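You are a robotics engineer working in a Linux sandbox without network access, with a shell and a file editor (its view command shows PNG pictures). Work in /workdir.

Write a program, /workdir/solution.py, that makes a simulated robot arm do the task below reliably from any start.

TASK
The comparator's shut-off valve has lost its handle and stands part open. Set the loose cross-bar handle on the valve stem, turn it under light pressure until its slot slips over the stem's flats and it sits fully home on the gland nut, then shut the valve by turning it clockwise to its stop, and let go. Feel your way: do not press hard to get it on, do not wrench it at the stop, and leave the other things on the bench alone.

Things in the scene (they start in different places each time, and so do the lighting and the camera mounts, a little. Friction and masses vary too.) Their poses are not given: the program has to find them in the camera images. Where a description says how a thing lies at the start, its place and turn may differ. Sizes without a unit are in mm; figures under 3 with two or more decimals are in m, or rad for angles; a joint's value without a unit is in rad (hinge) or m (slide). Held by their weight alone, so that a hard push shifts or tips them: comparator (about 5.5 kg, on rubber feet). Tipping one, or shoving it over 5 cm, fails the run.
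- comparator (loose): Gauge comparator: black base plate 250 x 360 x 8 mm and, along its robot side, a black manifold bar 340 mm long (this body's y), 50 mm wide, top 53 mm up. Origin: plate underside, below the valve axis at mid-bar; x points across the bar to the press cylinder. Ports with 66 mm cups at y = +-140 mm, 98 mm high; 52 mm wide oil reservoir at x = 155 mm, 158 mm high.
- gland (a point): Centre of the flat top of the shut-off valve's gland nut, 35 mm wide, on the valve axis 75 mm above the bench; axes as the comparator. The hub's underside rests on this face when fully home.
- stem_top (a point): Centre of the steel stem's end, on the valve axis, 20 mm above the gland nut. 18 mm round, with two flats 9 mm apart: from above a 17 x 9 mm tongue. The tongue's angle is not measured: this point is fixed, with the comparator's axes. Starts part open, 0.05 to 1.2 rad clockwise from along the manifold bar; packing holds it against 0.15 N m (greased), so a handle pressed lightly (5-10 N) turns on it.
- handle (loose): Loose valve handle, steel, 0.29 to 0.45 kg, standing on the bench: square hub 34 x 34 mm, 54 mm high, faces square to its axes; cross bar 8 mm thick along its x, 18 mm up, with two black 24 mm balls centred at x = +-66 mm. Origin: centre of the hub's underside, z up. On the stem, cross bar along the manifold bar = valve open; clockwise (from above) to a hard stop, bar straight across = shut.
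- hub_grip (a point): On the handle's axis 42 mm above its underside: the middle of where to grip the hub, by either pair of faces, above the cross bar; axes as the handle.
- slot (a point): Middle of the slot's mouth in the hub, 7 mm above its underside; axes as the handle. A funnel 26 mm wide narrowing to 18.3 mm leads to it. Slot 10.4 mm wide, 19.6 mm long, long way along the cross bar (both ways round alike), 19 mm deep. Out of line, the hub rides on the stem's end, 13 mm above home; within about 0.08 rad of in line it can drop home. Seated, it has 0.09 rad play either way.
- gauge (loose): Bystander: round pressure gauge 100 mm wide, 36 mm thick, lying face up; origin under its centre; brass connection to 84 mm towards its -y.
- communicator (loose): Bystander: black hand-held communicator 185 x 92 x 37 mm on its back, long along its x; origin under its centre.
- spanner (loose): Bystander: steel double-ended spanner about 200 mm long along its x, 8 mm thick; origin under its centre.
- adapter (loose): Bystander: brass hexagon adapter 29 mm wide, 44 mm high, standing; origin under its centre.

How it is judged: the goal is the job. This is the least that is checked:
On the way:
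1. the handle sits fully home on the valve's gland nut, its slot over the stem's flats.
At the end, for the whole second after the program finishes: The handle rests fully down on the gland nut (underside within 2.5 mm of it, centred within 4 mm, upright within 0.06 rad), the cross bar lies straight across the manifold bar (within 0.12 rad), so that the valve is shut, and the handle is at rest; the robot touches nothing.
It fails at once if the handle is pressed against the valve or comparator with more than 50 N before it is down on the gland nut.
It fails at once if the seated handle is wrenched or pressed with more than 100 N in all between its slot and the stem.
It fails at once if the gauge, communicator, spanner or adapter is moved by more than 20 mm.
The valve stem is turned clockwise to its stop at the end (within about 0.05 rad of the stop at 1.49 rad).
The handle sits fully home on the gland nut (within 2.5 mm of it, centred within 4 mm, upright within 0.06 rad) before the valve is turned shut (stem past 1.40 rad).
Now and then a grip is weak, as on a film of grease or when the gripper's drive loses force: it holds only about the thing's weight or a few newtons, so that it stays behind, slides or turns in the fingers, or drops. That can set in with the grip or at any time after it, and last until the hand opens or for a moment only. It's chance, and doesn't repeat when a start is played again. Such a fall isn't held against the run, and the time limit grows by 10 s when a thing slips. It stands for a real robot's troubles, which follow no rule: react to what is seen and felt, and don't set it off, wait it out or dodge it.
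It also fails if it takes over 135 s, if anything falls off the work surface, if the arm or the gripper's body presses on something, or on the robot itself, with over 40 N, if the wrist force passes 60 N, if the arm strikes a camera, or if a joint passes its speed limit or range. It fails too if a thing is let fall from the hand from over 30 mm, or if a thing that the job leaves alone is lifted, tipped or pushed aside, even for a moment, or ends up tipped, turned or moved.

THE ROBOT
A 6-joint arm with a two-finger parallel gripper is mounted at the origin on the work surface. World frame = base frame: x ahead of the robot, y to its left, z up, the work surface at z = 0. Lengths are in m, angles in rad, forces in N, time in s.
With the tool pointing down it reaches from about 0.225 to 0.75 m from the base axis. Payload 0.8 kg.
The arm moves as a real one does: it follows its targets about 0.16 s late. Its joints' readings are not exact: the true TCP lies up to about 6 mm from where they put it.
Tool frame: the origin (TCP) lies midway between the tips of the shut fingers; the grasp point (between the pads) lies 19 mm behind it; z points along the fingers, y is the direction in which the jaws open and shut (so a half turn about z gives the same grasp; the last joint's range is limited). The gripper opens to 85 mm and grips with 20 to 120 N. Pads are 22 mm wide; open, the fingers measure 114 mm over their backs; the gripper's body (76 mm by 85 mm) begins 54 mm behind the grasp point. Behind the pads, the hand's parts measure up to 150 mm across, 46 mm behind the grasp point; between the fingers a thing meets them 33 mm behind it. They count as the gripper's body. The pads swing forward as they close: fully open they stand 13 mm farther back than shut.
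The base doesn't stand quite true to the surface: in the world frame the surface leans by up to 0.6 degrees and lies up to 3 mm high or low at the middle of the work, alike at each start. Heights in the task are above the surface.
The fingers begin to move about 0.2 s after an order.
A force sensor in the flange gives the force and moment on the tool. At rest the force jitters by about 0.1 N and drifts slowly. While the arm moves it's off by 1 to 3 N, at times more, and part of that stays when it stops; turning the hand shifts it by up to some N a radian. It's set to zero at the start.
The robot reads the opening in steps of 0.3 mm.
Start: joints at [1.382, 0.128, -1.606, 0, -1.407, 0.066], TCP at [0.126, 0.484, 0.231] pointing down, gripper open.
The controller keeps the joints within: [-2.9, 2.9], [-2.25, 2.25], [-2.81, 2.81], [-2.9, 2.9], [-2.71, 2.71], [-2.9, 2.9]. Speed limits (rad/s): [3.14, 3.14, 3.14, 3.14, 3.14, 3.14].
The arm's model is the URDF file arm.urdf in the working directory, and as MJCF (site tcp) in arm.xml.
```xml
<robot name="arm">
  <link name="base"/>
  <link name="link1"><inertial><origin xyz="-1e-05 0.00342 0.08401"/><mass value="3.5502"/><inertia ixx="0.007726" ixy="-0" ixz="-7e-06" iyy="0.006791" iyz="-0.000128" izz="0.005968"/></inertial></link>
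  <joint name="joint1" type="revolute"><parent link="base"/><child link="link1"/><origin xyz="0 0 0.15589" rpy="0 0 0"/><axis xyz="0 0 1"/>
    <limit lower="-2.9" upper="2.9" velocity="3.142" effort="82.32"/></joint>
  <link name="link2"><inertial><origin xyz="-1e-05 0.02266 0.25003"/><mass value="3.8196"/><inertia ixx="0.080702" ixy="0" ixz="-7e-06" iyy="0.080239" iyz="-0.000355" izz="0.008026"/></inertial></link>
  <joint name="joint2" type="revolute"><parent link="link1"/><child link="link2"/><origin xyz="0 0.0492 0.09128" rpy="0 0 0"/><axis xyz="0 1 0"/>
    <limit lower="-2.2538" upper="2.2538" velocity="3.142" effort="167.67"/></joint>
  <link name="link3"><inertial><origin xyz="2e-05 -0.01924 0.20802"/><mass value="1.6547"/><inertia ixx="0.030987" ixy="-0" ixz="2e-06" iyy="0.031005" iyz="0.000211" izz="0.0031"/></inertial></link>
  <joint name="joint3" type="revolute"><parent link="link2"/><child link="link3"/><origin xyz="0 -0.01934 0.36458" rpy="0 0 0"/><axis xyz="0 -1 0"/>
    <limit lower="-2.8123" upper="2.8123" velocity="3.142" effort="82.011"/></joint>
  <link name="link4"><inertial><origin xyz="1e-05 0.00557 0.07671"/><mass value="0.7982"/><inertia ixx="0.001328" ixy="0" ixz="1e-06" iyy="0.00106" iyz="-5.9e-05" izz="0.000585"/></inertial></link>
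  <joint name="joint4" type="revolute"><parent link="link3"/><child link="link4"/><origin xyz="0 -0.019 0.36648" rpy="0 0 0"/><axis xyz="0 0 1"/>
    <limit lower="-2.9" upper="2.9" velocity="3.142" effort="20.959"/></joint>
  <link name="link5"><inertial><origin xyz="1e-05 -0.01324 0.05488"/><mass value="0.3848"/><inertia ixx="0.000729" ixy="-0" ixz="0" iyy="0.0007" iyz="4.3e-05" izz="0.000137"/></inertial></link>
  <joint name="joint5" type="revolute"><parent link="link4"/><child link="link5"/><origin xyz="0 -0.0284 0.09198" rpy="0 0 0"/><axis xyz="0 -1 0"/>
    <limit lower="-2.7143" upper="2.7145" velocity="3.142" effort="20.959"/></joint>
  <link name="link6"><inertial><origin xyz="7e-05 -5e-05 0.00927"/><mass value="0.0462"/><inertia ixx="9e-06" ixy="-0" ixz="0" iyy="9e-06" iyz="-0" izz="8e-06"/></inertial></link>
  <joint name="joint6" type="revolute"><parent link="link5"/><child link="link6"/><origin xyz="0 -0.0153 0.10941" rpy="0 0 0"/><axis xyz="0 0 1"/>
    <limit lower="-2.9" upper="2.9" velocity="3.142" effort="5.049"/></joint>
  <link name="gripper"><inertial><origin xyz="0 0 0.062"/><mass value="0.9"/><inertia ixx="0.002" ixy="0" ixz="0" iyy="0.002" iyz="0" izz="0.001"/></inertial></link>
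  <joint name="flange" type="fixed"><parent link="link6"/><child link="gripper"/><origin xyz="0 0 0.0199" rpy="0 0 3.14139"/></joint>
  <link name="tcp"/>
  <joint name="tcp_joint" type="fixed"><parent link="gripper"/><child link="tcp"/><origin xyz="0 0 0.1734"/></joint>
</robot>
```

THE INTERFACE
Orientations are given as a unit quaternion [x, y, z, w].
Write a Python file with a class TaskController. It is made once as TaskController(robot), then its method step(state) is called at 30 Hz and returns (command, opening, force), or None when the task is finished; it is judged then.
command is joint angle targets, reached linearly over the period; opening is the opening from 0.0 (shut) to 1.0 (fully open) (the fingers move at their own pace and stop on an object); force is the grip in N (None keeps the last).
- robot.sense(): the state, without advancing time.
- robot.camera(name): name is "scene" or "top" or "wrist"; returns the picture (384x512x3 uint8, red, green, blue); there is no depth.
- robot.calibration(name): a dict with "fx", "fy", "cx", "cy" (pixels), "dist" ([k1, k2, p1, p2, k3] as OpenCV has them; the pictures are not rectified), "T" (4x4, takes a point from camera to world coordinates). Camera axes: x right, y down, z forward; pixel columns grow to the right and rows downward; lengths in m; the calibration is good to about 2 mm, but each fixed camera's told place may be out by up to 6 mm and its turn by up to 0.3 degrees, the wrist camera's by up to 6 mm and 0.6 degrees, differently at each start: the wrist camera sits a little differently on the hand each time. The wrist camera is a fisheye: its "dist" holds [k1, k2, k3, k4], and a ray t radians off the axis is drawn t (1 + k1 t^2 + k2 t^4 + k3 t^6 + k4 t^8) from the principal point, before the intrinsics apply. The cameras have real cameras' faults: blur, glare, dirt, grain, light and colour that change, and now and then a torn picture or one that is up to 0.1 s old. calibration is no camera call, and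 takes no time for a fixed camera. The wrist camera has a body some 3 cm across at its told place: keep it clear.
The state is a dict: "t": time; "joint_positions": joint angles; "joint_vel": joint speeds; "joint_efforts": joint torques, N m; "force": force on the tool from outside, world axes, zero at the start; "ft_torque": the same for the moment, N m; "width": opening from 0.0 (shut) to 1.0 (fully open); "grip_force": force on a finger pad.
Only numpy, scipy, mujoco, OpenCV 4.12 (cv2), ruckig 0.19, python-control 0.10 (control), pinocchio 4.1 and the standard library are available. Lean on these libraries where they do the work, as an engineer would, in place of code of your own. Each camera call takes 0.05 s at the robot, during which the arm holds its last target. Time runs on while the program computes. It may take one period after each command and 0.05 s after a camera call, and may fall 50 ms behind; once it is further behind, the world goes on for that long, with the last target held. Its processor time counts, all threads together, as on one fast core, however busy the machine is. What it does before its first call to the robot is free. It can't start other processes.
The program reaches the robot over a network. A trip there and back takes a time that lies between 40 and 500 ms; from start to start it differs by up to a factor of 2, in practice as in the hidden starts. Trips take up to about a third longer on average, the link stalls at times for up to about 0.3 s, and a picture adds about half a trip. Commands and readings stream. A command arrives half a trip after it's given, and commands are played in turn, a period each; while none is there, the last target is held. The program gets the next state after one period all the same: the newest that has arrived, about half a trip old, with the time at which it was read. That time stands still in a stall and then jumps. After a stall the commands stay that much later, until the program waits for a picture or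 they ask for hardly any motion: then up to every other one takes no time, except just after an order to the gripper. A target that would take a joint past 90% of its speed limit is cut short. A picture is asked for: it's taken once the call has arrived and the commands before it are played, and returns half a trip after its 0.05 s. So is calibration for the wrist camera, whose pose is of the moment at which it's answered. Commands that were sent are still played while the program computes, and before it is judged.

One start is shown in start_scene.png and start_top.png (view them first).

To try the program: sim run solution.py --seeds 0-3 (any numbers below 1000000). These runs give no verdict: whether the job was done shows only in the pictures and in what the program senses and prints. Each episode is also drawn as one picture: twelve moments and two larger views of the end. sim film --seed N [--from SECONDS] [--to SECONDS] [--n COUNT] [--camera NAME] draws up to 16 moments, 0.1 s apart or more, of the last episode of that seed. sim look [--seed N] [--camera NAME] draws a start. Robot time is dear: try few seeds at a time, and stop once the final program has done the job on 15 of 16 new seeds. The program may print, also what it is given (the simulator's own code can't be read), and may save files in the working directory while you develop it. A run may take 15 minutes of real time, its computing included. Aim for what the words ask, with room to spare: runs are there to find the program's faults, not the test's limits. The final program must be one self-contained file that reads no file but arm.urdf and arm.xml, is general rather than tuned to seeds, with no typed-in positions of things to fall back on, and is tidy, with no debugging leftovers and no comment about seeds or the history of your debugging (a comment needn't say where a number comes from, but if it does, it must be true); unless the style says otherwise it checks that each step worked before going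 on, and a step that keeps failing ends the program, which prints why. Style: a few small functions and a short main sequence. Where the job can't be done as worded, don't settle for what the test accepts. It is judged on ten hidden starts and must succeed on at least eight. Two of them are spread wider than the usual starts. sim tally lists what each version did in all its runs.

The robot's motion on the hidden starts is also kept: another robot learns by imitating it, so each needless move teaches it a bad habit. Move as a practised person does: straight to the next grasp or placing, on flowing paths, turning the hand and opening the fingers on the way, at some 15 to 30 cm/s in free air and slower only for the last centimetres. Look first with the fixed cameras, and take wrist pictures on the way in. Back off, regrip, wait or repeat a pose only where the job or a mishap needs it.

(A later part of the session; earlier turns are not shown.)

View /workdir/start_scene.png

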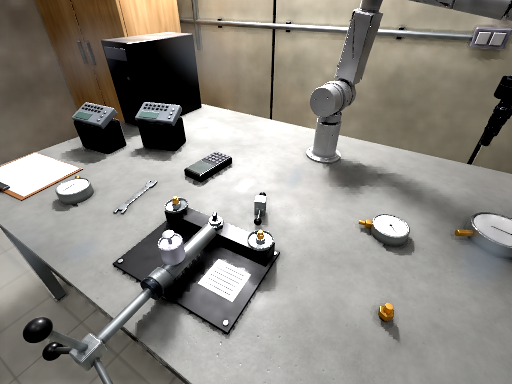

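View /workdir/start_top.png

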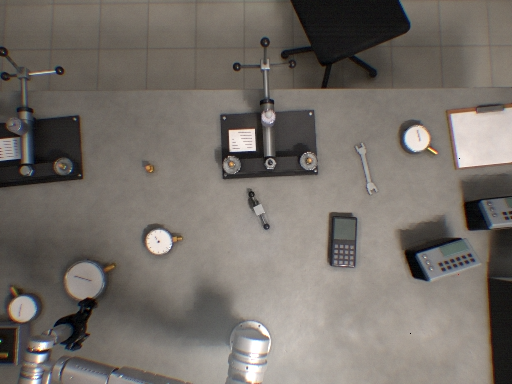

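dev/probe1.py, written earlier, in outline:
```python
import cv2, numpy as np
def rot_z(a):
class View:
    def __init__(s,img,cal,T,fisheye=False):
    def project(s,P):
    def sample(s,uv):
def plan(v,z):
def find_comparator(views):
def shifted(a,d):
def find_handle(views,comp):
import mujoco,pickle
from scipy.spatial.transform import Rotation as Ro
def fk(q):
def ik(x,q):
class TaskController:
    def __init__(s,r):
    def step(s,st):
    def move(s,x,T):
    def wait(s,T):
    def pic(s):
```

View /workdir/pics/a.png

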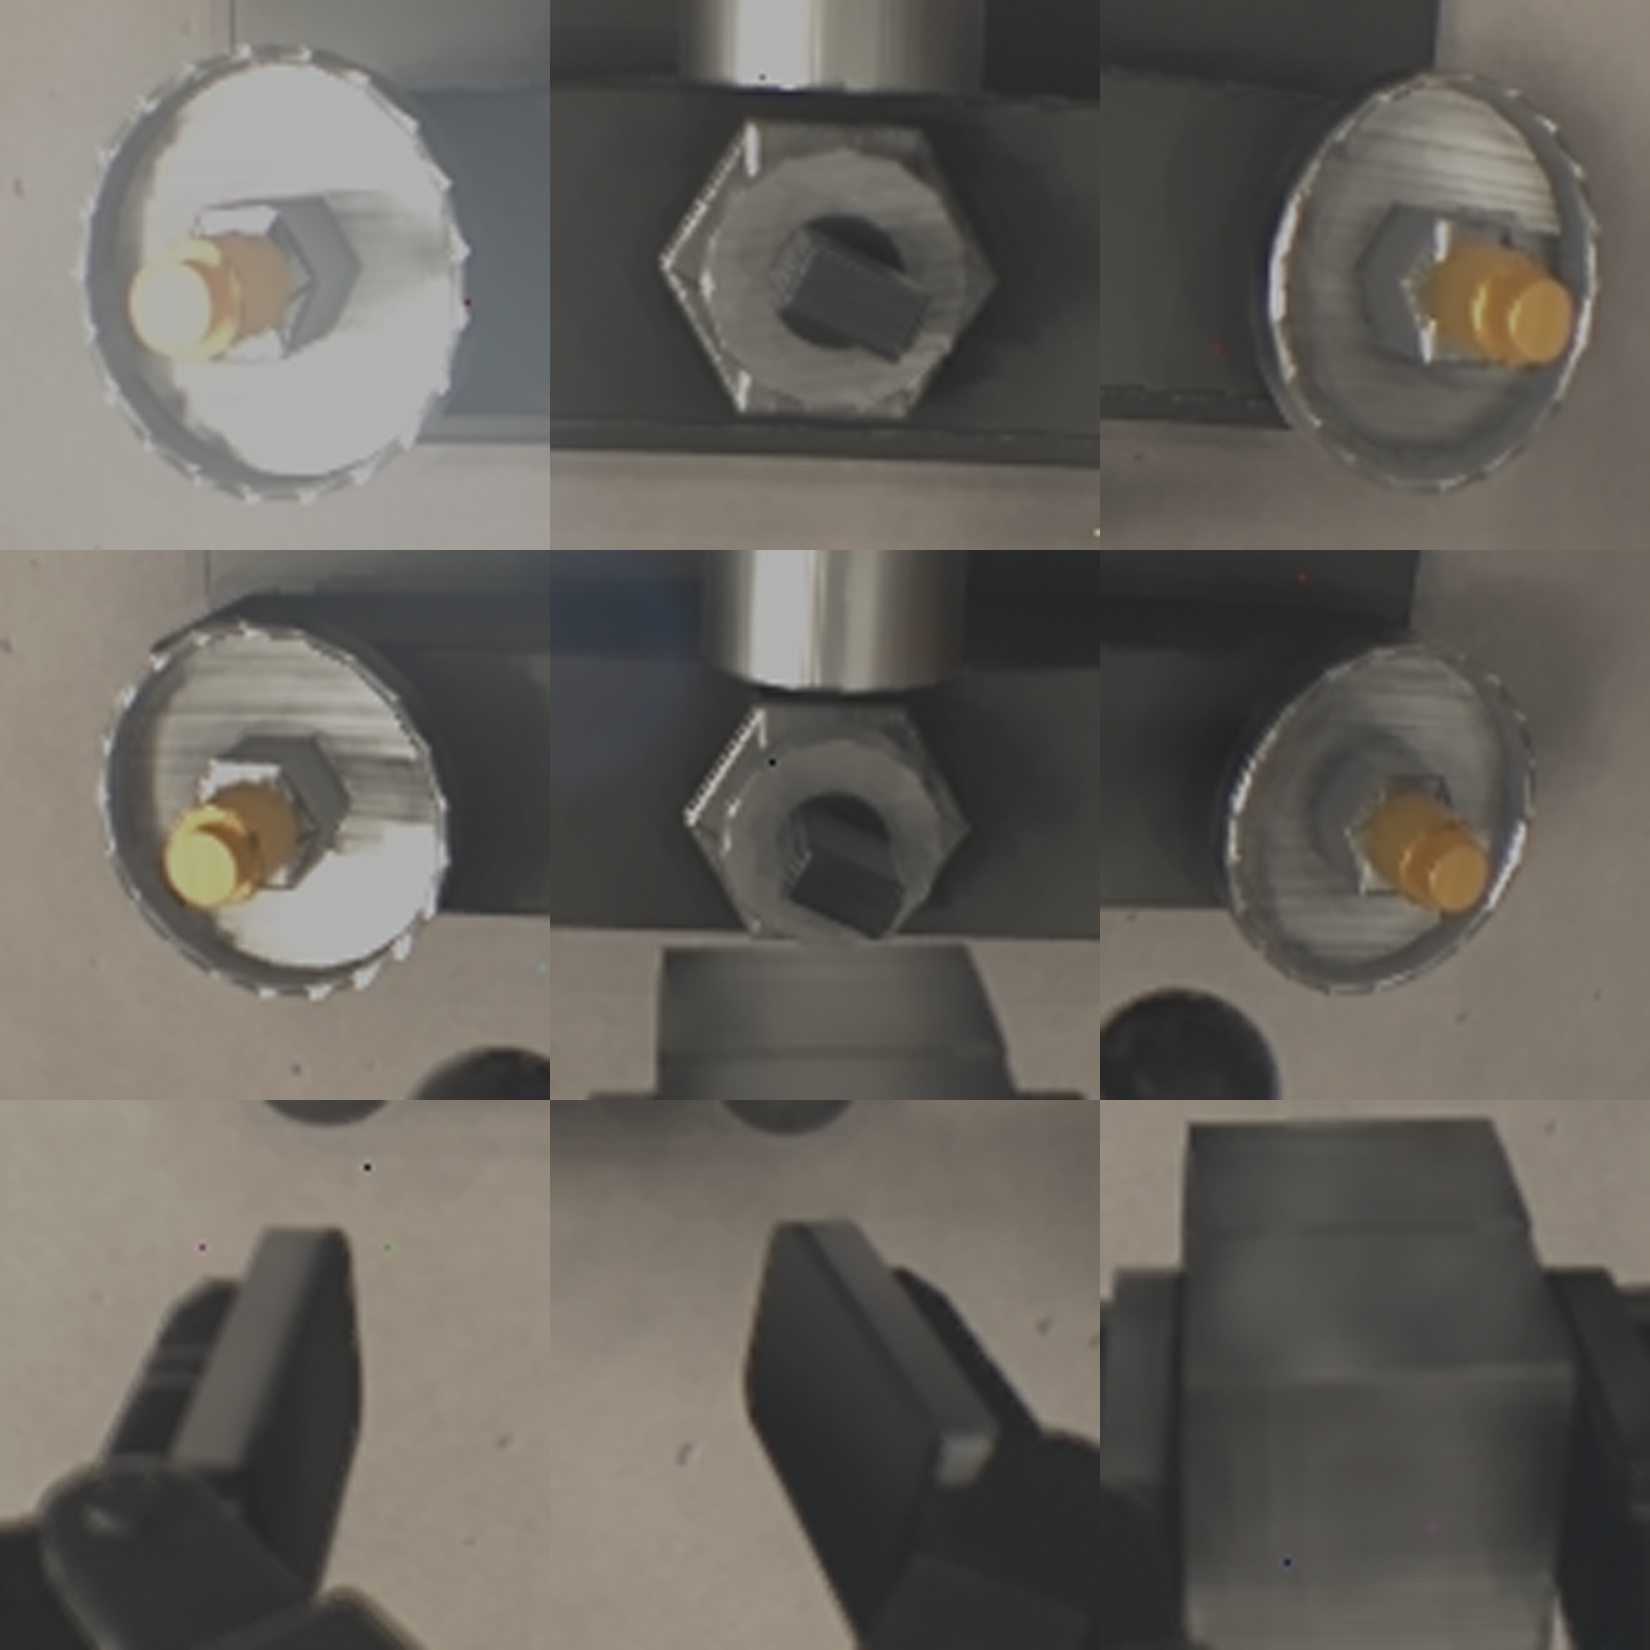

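```bash
cd /workdir; cat > dev/v5.py <<'E'
import sys; sys.path.insert(0,'dev')
from probe1 import *
from scipy.optimize import least_squares
np.set_printoptions(precision=1,suppress=True,linewidth=200)
log,pics=pickle.load(open('data/p1_162.pkl','rb'))
V=[View(p[0],p[1],p[1]['T'],True) for p in pics]
for p in pics: print(((np.linalg.inv(fk(p[2]['joint_positions']))@p[1]['T'])[:3,3]*1000), (fk(p[2]['joint_positions'])[:3,3]-p[3][:3])*1000)
def px(c,X,Y): return np.array([c[0]-55+(X%550+.5)/5-.5,c[1]-55+(Y%550+.5)/5-.5])
def tri(a,b):
    r=least_squares(lambda P:np.r_[V[4].project(P)-a,V[7].project(P)-b],[.65,0,.07]); return r.x
L=tri(px((95,125),170,302),px((118,195),202,866)); R=tri(px((457,138),1538,320),px((440,202),1455,880))
print(L*1e3,R*1e3,np.linalg.norm(L-R)*1e3)
yaw=np.arctan2(*(L-R)[1::-1])-np.pi/2; o=(L+R)/2-[0,0,.098]; print(yaw,o*1e3)
for a,b in(((660,265),(685,818)),((997,283),(970,828)),((748,120),(755,706)),((922,127),(903,708)),((838,280),(830,846)),((897,362),(878,938))):
    print((tri(px((290,125),*a),px((285,195),*b))-o)@rot_z(yaw)*1e3)
# rectified views at several heights
rows=[]
for z in(.008,.053,.075):
  row=[]
  for i in(4,7):
    xs,ys=np.meshgrid(np.arange(.15,-.05,-.0004),np.arange(.2,-.2,-.0004),indexing='ij')
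    uv=V[i].project(np.dstack([xs,ys,0*xs+z])@rot_z(yaw).T+o).astype('f')
    im=cv2.remap(V[i].img,uv,None,cv2.INTER_CUBIC); im[::25,::25]=(255,0,0); im[375,::5]=(0,255,0); im[::5,500]=(0,255,0);row.append(im)
  rows.append(np.hstack(row))
cv2.imwrite('pics/a.png',np.vstack(rows)[...,::-1])
E
python3 dev/v5.py
```

View /workdir/pics/a.png

```text
[  80.8  -13.4 -144.2] [-0.2  0.3  0.1]
[  80.6  -13.7 -144.2] [0.1 0.  0.2]
[  80.6  -13.7 -144.4] [ 0.5 -0.3  0.4]
[  80.6  -13.8 -144.7] [-0.2 -0.1 -0.4]
[  80.7  -13.5 -144.3] [-0.   0.1  0.1]
[  80.6  -13.7 -144.3] [-0.   0.   0.1]
[  80.6  -13.6 -144.3] [-0.   0.1  0.1]
[  80.6  -13.7 -144.4] [-0.  -0.  -0.1]
[674.1 119.6 103.4] [ 616.6 -151.   105.2] 276.629000304948
-0.20957350765944316 [645.3 -15.7   6.3]
[-0.3 22.  62.9]
[ -0.8 -24.3  62.2]
[19.9 11.4 67.7]
[ 20.1 -11.6  66.9]
[ 0.1 -0.5 75.6]
[-7.1 -6.  94.9]
```

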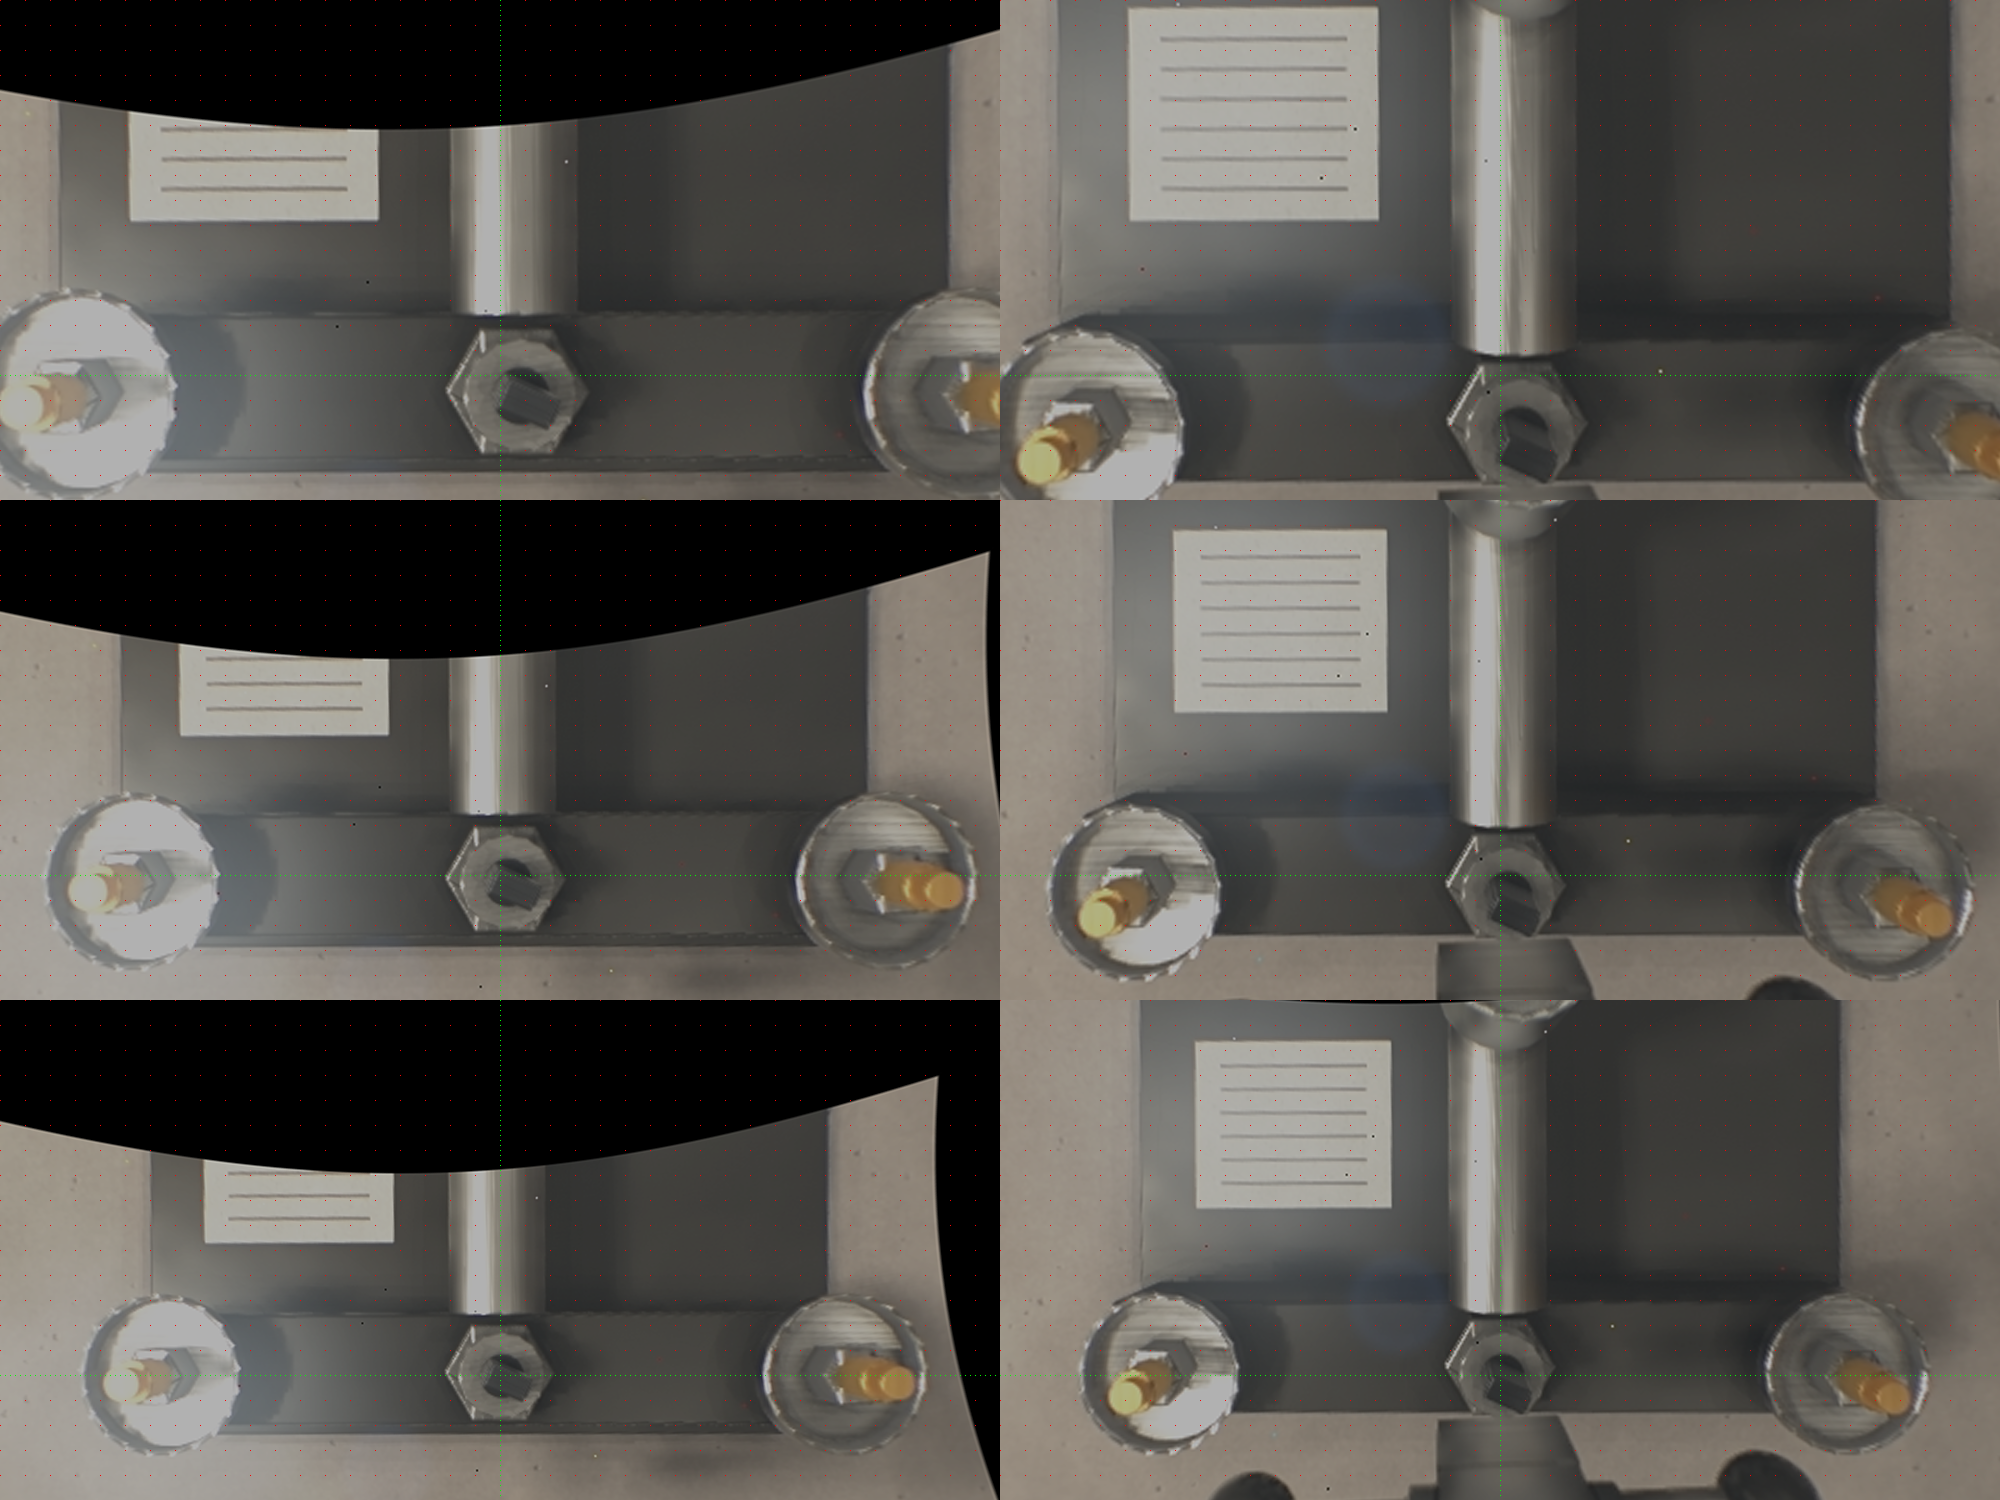

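```bash
cd /workdir; cat > dev/fit.py <<'E'
import cv2, numpy as np
from scipy.optimize import differential_evolution, least_squares
from scipy.spatial.transform import Rotation
cv2.setNumThreads(1)
def frame(p=(0,0,0), yaw=0., pitch=0., roll=0.):
    T=np.eye(4); T[:3,:3]=Rotation.from_euler('ZYX',[yaw,pitch,roll]).as_matrix(); T[:3,3]=p; return T
def apply(T,P): return P@T[:3,:3].T+T[:3,3]
def yaw_of(T): return np.arctan2(T[1,0],T[0,0])
class View:
    def __init__(s,img,cal,T,fisheye=False):
        s.img,s.cal,s.T,s.fisheye=img,cal,T,fisheye
        s.gray=img.astype(np.float32).mean(2)
    def project(s,P):
        p=(P-s.T[:3,3])@s.T[:3,:3]; k=s.cal['dist']
        r=np.hypot(p[...,0],p[...,1])+1e-9
        t=np.arctan2(r,p[...,2]) if s.fisheye else r/np.maximum(p[...,2],1e-3)
        g=t*(1+k[0]*t**2+k[1]*t**4)/r
        return p[...,:2]*g[...,None]*[s.cal['fx'],s.cal['fy']]+[s.cal['cx'],s.cal['cy']]
def sample(im,uv): return cv2.remap(im,uv.astype(np.float32),None,cv2.INTER_LINEAR,borderMode=cv2.BORDER_REPLICATE)

def line(a,b,bright=(0,0,0),n=8):
    a,b=np.array(a,float),np.array(b,float)
    return np.hstack([np.linspace(a,b,2*n+1)[1::2],np.tile(np.r_[(b-a)/np.linalg.norm(b-a),bright],(n,1))])/1000
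def circle(c,r,bright=0,n=24,axis=(0,0,1)):
    u,v=np.linalg.svd([axis])[2][1:]
    a=np.linspace(0,2*np.pi,n,endpoint=False)[:,None]
    out=np.cos(a)*u+np.sin(a)*v
    return np.hstack([c+r*out,np.cos(a)*v-np.sin(a)*u,bright*out])/1000
def pad_edges(eye,g=(42.5,49.,-13.,11.)):
    e=[]
    for s in(1,-1):
        i,o,z,w=s*g[0],s*g[1],g[2],g[3]
        e+=[line((w,i,z),(w,o,z),(1,0,0),5),line((w-2,i,z),(2-w,i,z),(0,-s,0)),line((-w,i,z-2),(-w,i,z-27),(0,-s,0)),line((w,o,z-1),(w,o,z-8),(0,s,0),4)]
    return np.vstack(e)
G=dict(cupz=66,cupr=33.5,hexr=23,hexz=65,lx=62.5,ly0=49,ly1=150,px=-35,tipr=6.5,nutr=17.5,cyl=20)
def comparator_edges(eye,G=G):
    g=type('G',(),G)
    hexagon=[(g.hexr*np.sin(a),g.hexr*np.cos(a),g.hexz) for a in np.arange(7)*np.pi/3]
    e=[line(a,b,n=6) for a,b in zip(hexagon,hexagon[1:])]
    e+=[circle((0,0,75),g.nutr),line((g.lx,g.ly0,8),(g.lx,g.ly1,8),(1,0,0),12),line((g.lx,g.ly0,8),(100,g.ly0,8),(0,1,0)),line((g.lx,g.ly1,8),(100,g.ly1,8),(0,-1,0))]
    for s in(1,-1):
        e+=[circle((0,s*140,g.cupz),g.cupr,n=36),circle((0,s*140,98),g.tipr,n=12),line((45,s*180,8),(100,s*180,8),(0,s,0)),line((g.px,s*10,8),(g.px,s*120,8),(-1,0,0),10)]
    return np.vstack(e)-[0,0,.075,0,0,0,0,0,0]
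def handle_edges(eye):
    eye=eye*1000; e=[]
    for s in(1,-1):
        c=np.array([s*66,0,18]); e.append(circle(c,12,1,32,eye-c))
        side=np.cross([1,0,0],eye-c); side*=4/np.linalg.norm(side)
        e+=[line(c*[.5,1,1]+k*side,c*[.8,1,1]+k*side,n=3) for k in(1,-1)]
    half=np.array([17,17,27.]); mid=np.array([0,0,27.]); I=np.eye(3)
    for k in range(3):
        i,j=(k+1)%3,(k+2)%3
        for a in(1,-1):
            for b in(1,-1):
                if a*(eye-mid)[i]>half[i] or b*(eye-mid)[j]>half[j]:
                    c=mid+(a*I[i]+b*I[j])*half; e.append(line(c-I[k]*half,c+I[k]*half,n=6))
    return np.vstack(e)
def moved(T,d):
    T=T.copy(); T[:3,3]+=d[:3]; T[:3,:3]=Rotation.from_rotvec(d[3:]).as_matrix()@T[:3,:3]; return T
def outline(view,model,T):
    e=model(apply(np.linalg.inv(T),view.T[:3,3]))
    uv,along,bright=(view.project(apply(T,e[:,:3]+d)) for d in(0,e[:,3:6],e[:,6:]))
    n=(along-uv)@[[0,1],[-1,0]]; n/=np.linalg.norm(n,axis=1,keepdims=True)+1e-9
    return e[:,:3],uv,n,np.sign(((bright-uv)*n).sum(1))
def contrast(im,uv,n,sign):
    d=sample(im,uv+n)-sample(im,uv-n)
    return np.where(sign==0,abs(d),sign*d)
def fit(view,model,T,span,tilt=.01,glob=True):
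    if glob:
        P,_,n,sign=outline(view,model,T); soft=cv2.GaussianBlur(view.gray,(0,0),2); P=P@T[:3,:3].T
        def cost(d):
            R=Rotation.from_rotvec(d[3][:,None]*[0,0,1]).as_matrix()
            uv=view.project(P@R.transpose(0,2,1)+(T[:3,3]+d[:3].T)[:,None])
            return -np.tanh(contrast(soft,uv,2.5*n,sign)/25).mean(1)
        d=differential_evolution(cost,[(-s,s) for s in span],popsize=25,maxiter=35,tol=0,polish=False,vectorized=True,updating='deferred',seed=0).x
        T=moved(T,np.r_[d[:3],0,0,d[3]])
    sharp=cv2.GaussianBlur(view.gray,(0,0),.7); start,d=T,np.zeros(6)
    for reach in(4,2.5,1.5):
        P,uv,n,sign=outline(view,model,T)
        off=np.arange(-reach,reach+.01,.125)
        c=contrast(sharp,uv+off[:,None,None]*n,.8*n,sign); k=c.argmax(0)
        w=np.clip((c.max(0)-2)/8,0,1)*(k>0)*(k<len(off)-1)
        hit=uv+off[k,None]*n
        def res(d):
            return np.r_[w*((view.project(apply(moved(start,d),P))-hit)*n).sum(1),np.repeat(d[3:5]/tilt/5,25)]
        d=least_squares(res,d,loss='cauchy',f_scale=.6,x_scale=[.001]*3+[.01]*3,max_nfev=8).x
        T=moved(start,d)
    return T,np.mean((w>.3)&(abs(off[k])<1))
def draw(view,model,T,k=2):
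    im=cv2.resize(view.img,None,fx=k,fy=k,interpolation=cv2.INTER_CUBIC)
    for p in outline(view,model,T)[1]: cv2.circle(im,tuple(((p+.5)*k-.5).round().astype(int).tolist()),1,(255,0,0),-1)
    return im
def six(T): return np.r_[T[:3,3]*1000,Rotation.from_matrix(T[:3,:3]).as_euler('ZYX')*1000]
E
cat > dev/v6.py <<'E'
import sys; sys.path.insert(0,'dev')
from probe1 import fk
from fit import *
import pickle,glob,os,time
np.set_printoptions(precision=1,suppress=True,linewidth=200)
fs=sorted(glob.glob('data/p0_*'),key=os.path.getmtime); ims=[];R=[]
for f in fs:
    d=pickle.load(open(f,'rb')); M=np.linalg.inv(fk(d['state']['joint_positions']))@d['wrist_cal']['T']
    v=View(d['wrist'],d['wrist_cal'],M,True); t=time.time()
    T,q=fit(v,pad_edges,np.eye(4),[.01,.01,.01,.02],.005); print(six(T),q,time.time()-t); R.append(six(T))
    ims.append(draw(v,pad_edges,T,3)[700:1000,450:1300])
print(np.mean(R,0),np.std(R,0))
cv2.imwrite('pics/b.png',np.vstack([np.hstack(ims[i:i+2]) for i in range(0,8,2)])[...,::-1])
log,pics=pickle.load(open('data/p1_162.pkl','rb'))
V=[View(p[0],p[1],p[1]['T'],True) for p in pics]; ims=[]
for i in(0,1):
    print('pads',six(fit(View(pics[i][0],pics[i][1],M,True),pad_edges,np.eye(4),[.01,.01,.01,.02],.005)[0]))
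    t=time.time();T,q=fit(V[i],handle_edges,frame([.536,.096,0],1.62),[.02,.02,.01,.15]); print(six(T),q,time.time()-t); ims.append(draw(V[i],handle_edges,T))
for i in range(2,8):
    H=fk(pics[i][2]['joint_positions'])
    T,q=fit(V[i],handle_edges,H@frame([0,0,.03],np.pi/2,0,np.pi),[.012,.012,.012,.05],.05); print('held',six(np.linalg.inv(H@frame([0,0,0],np.pi/2,0,np.pi))@T),q)
    if i==4: ims.append(draw(V[i],handle_edges,T))
for i in range(4,8):
    t=time.time();T,q=fit(V[i],comparator_edges,frame([.652,-.008,.075],-.18),[.02,.02,.012,.08]); print('comp',six(T),q,time.time()-t)
    if i==4: ims.append(draw(V[i],comparator_edges,T))
cv2.imwrite('pics/a.png',np.vstack([np.hstack(ims[i:i+2]) for i in range(0,4,2)])[...,::-1])
E
python3 dev/v6.py
```

View /workdir/pics/a.png

View /workdir/pics/b.png

```text
[ -1.8  -4.4  -4.7 -24.6   0.5   0.1] 0.68 0.24321532249450684
[ -4.4   1.6  -4.3 -10.7  -0.1  -0.6] 0.66 0.2336719036102295
[-4.5  0.9 -2.4 -9.8  0.4 -0.9] 0.66 0.20772075653076172
[ 0.7  0.8 -7.3 -0.7 -0.1 -1. ] 0.64 0.2446153163909912
[  1.7  -0.3   1.3 -34.2  -0.1   0.1] 0.64 0.26302123069763184
[  4.3   1.1  -0.5 -14.4   0.2  -0.5] 0.64 0.24892473220825195
[  0.4   1.6  -7.3 -28.7  -0.1  -0.1] 0.62 0.24548912048339844
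[  0.5  -2.   -5.3 -24.5   0.4  -0.4] 0.62 0.24483180046081543
[ -1.1  -2.5  -4.9 -10.3   0.5  -0.3] 0.58 0.25388193130493164
[ -0.1   2.5  -3.9 -14.4  -0.   -1.2] 0.68 0.2178359031677246
[ -3.   -4.2  -0.9 -26.1   0.1  -0.1] 0.68 0.2411060333251953
[ 2.9 -0.2 -5.7  5.6 -0.  -0.2] 0.74 0.23901867866516113
[ -4.    1.3  -2.  -25.4   0.2  -0.7] 0.72 0.24034667015075684
[  0.1   3.   -5.8 -11.6   0.4  -1.3] 0.66 0.2403736114501953
[ -0.6  -0.   -3.8 -16.4   0.2  -0.5] [ 2.6  2.3  2.5 10.9  0.2  0.5]
pads [-3.9  1.3 -5.1  9.3  0.2 -1.5]
[ 527.3   86.9    2.5 1598.6    8.2   -9.5] 0.7230769230769231 0.3255155086517334
pads [-3.8  1.2 -5.4  8.7  0.2 -0.7]
[ 526.9   87.7    2.3 1600.9    7.5   -4.8] 0.7230769230769231 0.32224273681640625
held [  1.5  -9.9 -29.6  16.8  -2.1  14.5] 0.6440677966101694
held [  1.6  -9.3 -28.4  17.1  -5.9   8.5] 0.8220338983050848
held [  1.8  -9.4 -28.8  18.3  -8.2   3.8] 0.8135593220338984
held [  1.7  -9.2 -28.8  17.4  -6.7  14.4] 0.847457627118644
held [  1.7  -9.2 -28.8  16.9  -6.1  15.1] 0.8559322033898306
held [  1.6  -9.3 -28.8  18.3  -8.3  14.5] 0.7966101694915254
comp [ 645.   -16.2   79.6 -206.    -1.6   -2.5] 0.5772727272727273 0.4100027084350586
comp [ 644.8  -15.9   79.9 -206.8   -1.3   -1.4] 0.6090909090909091 0.4120774269104004
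comp [ 645.2  -15.9   80.6 -209.1    6.8   -2.8] 0.4954545454545455 0.40985918045043945
comp [ 645.   -16.3   80.5 -208.3    4.5   -3.3] 0.5318181818181819 0.44993042945861816
```

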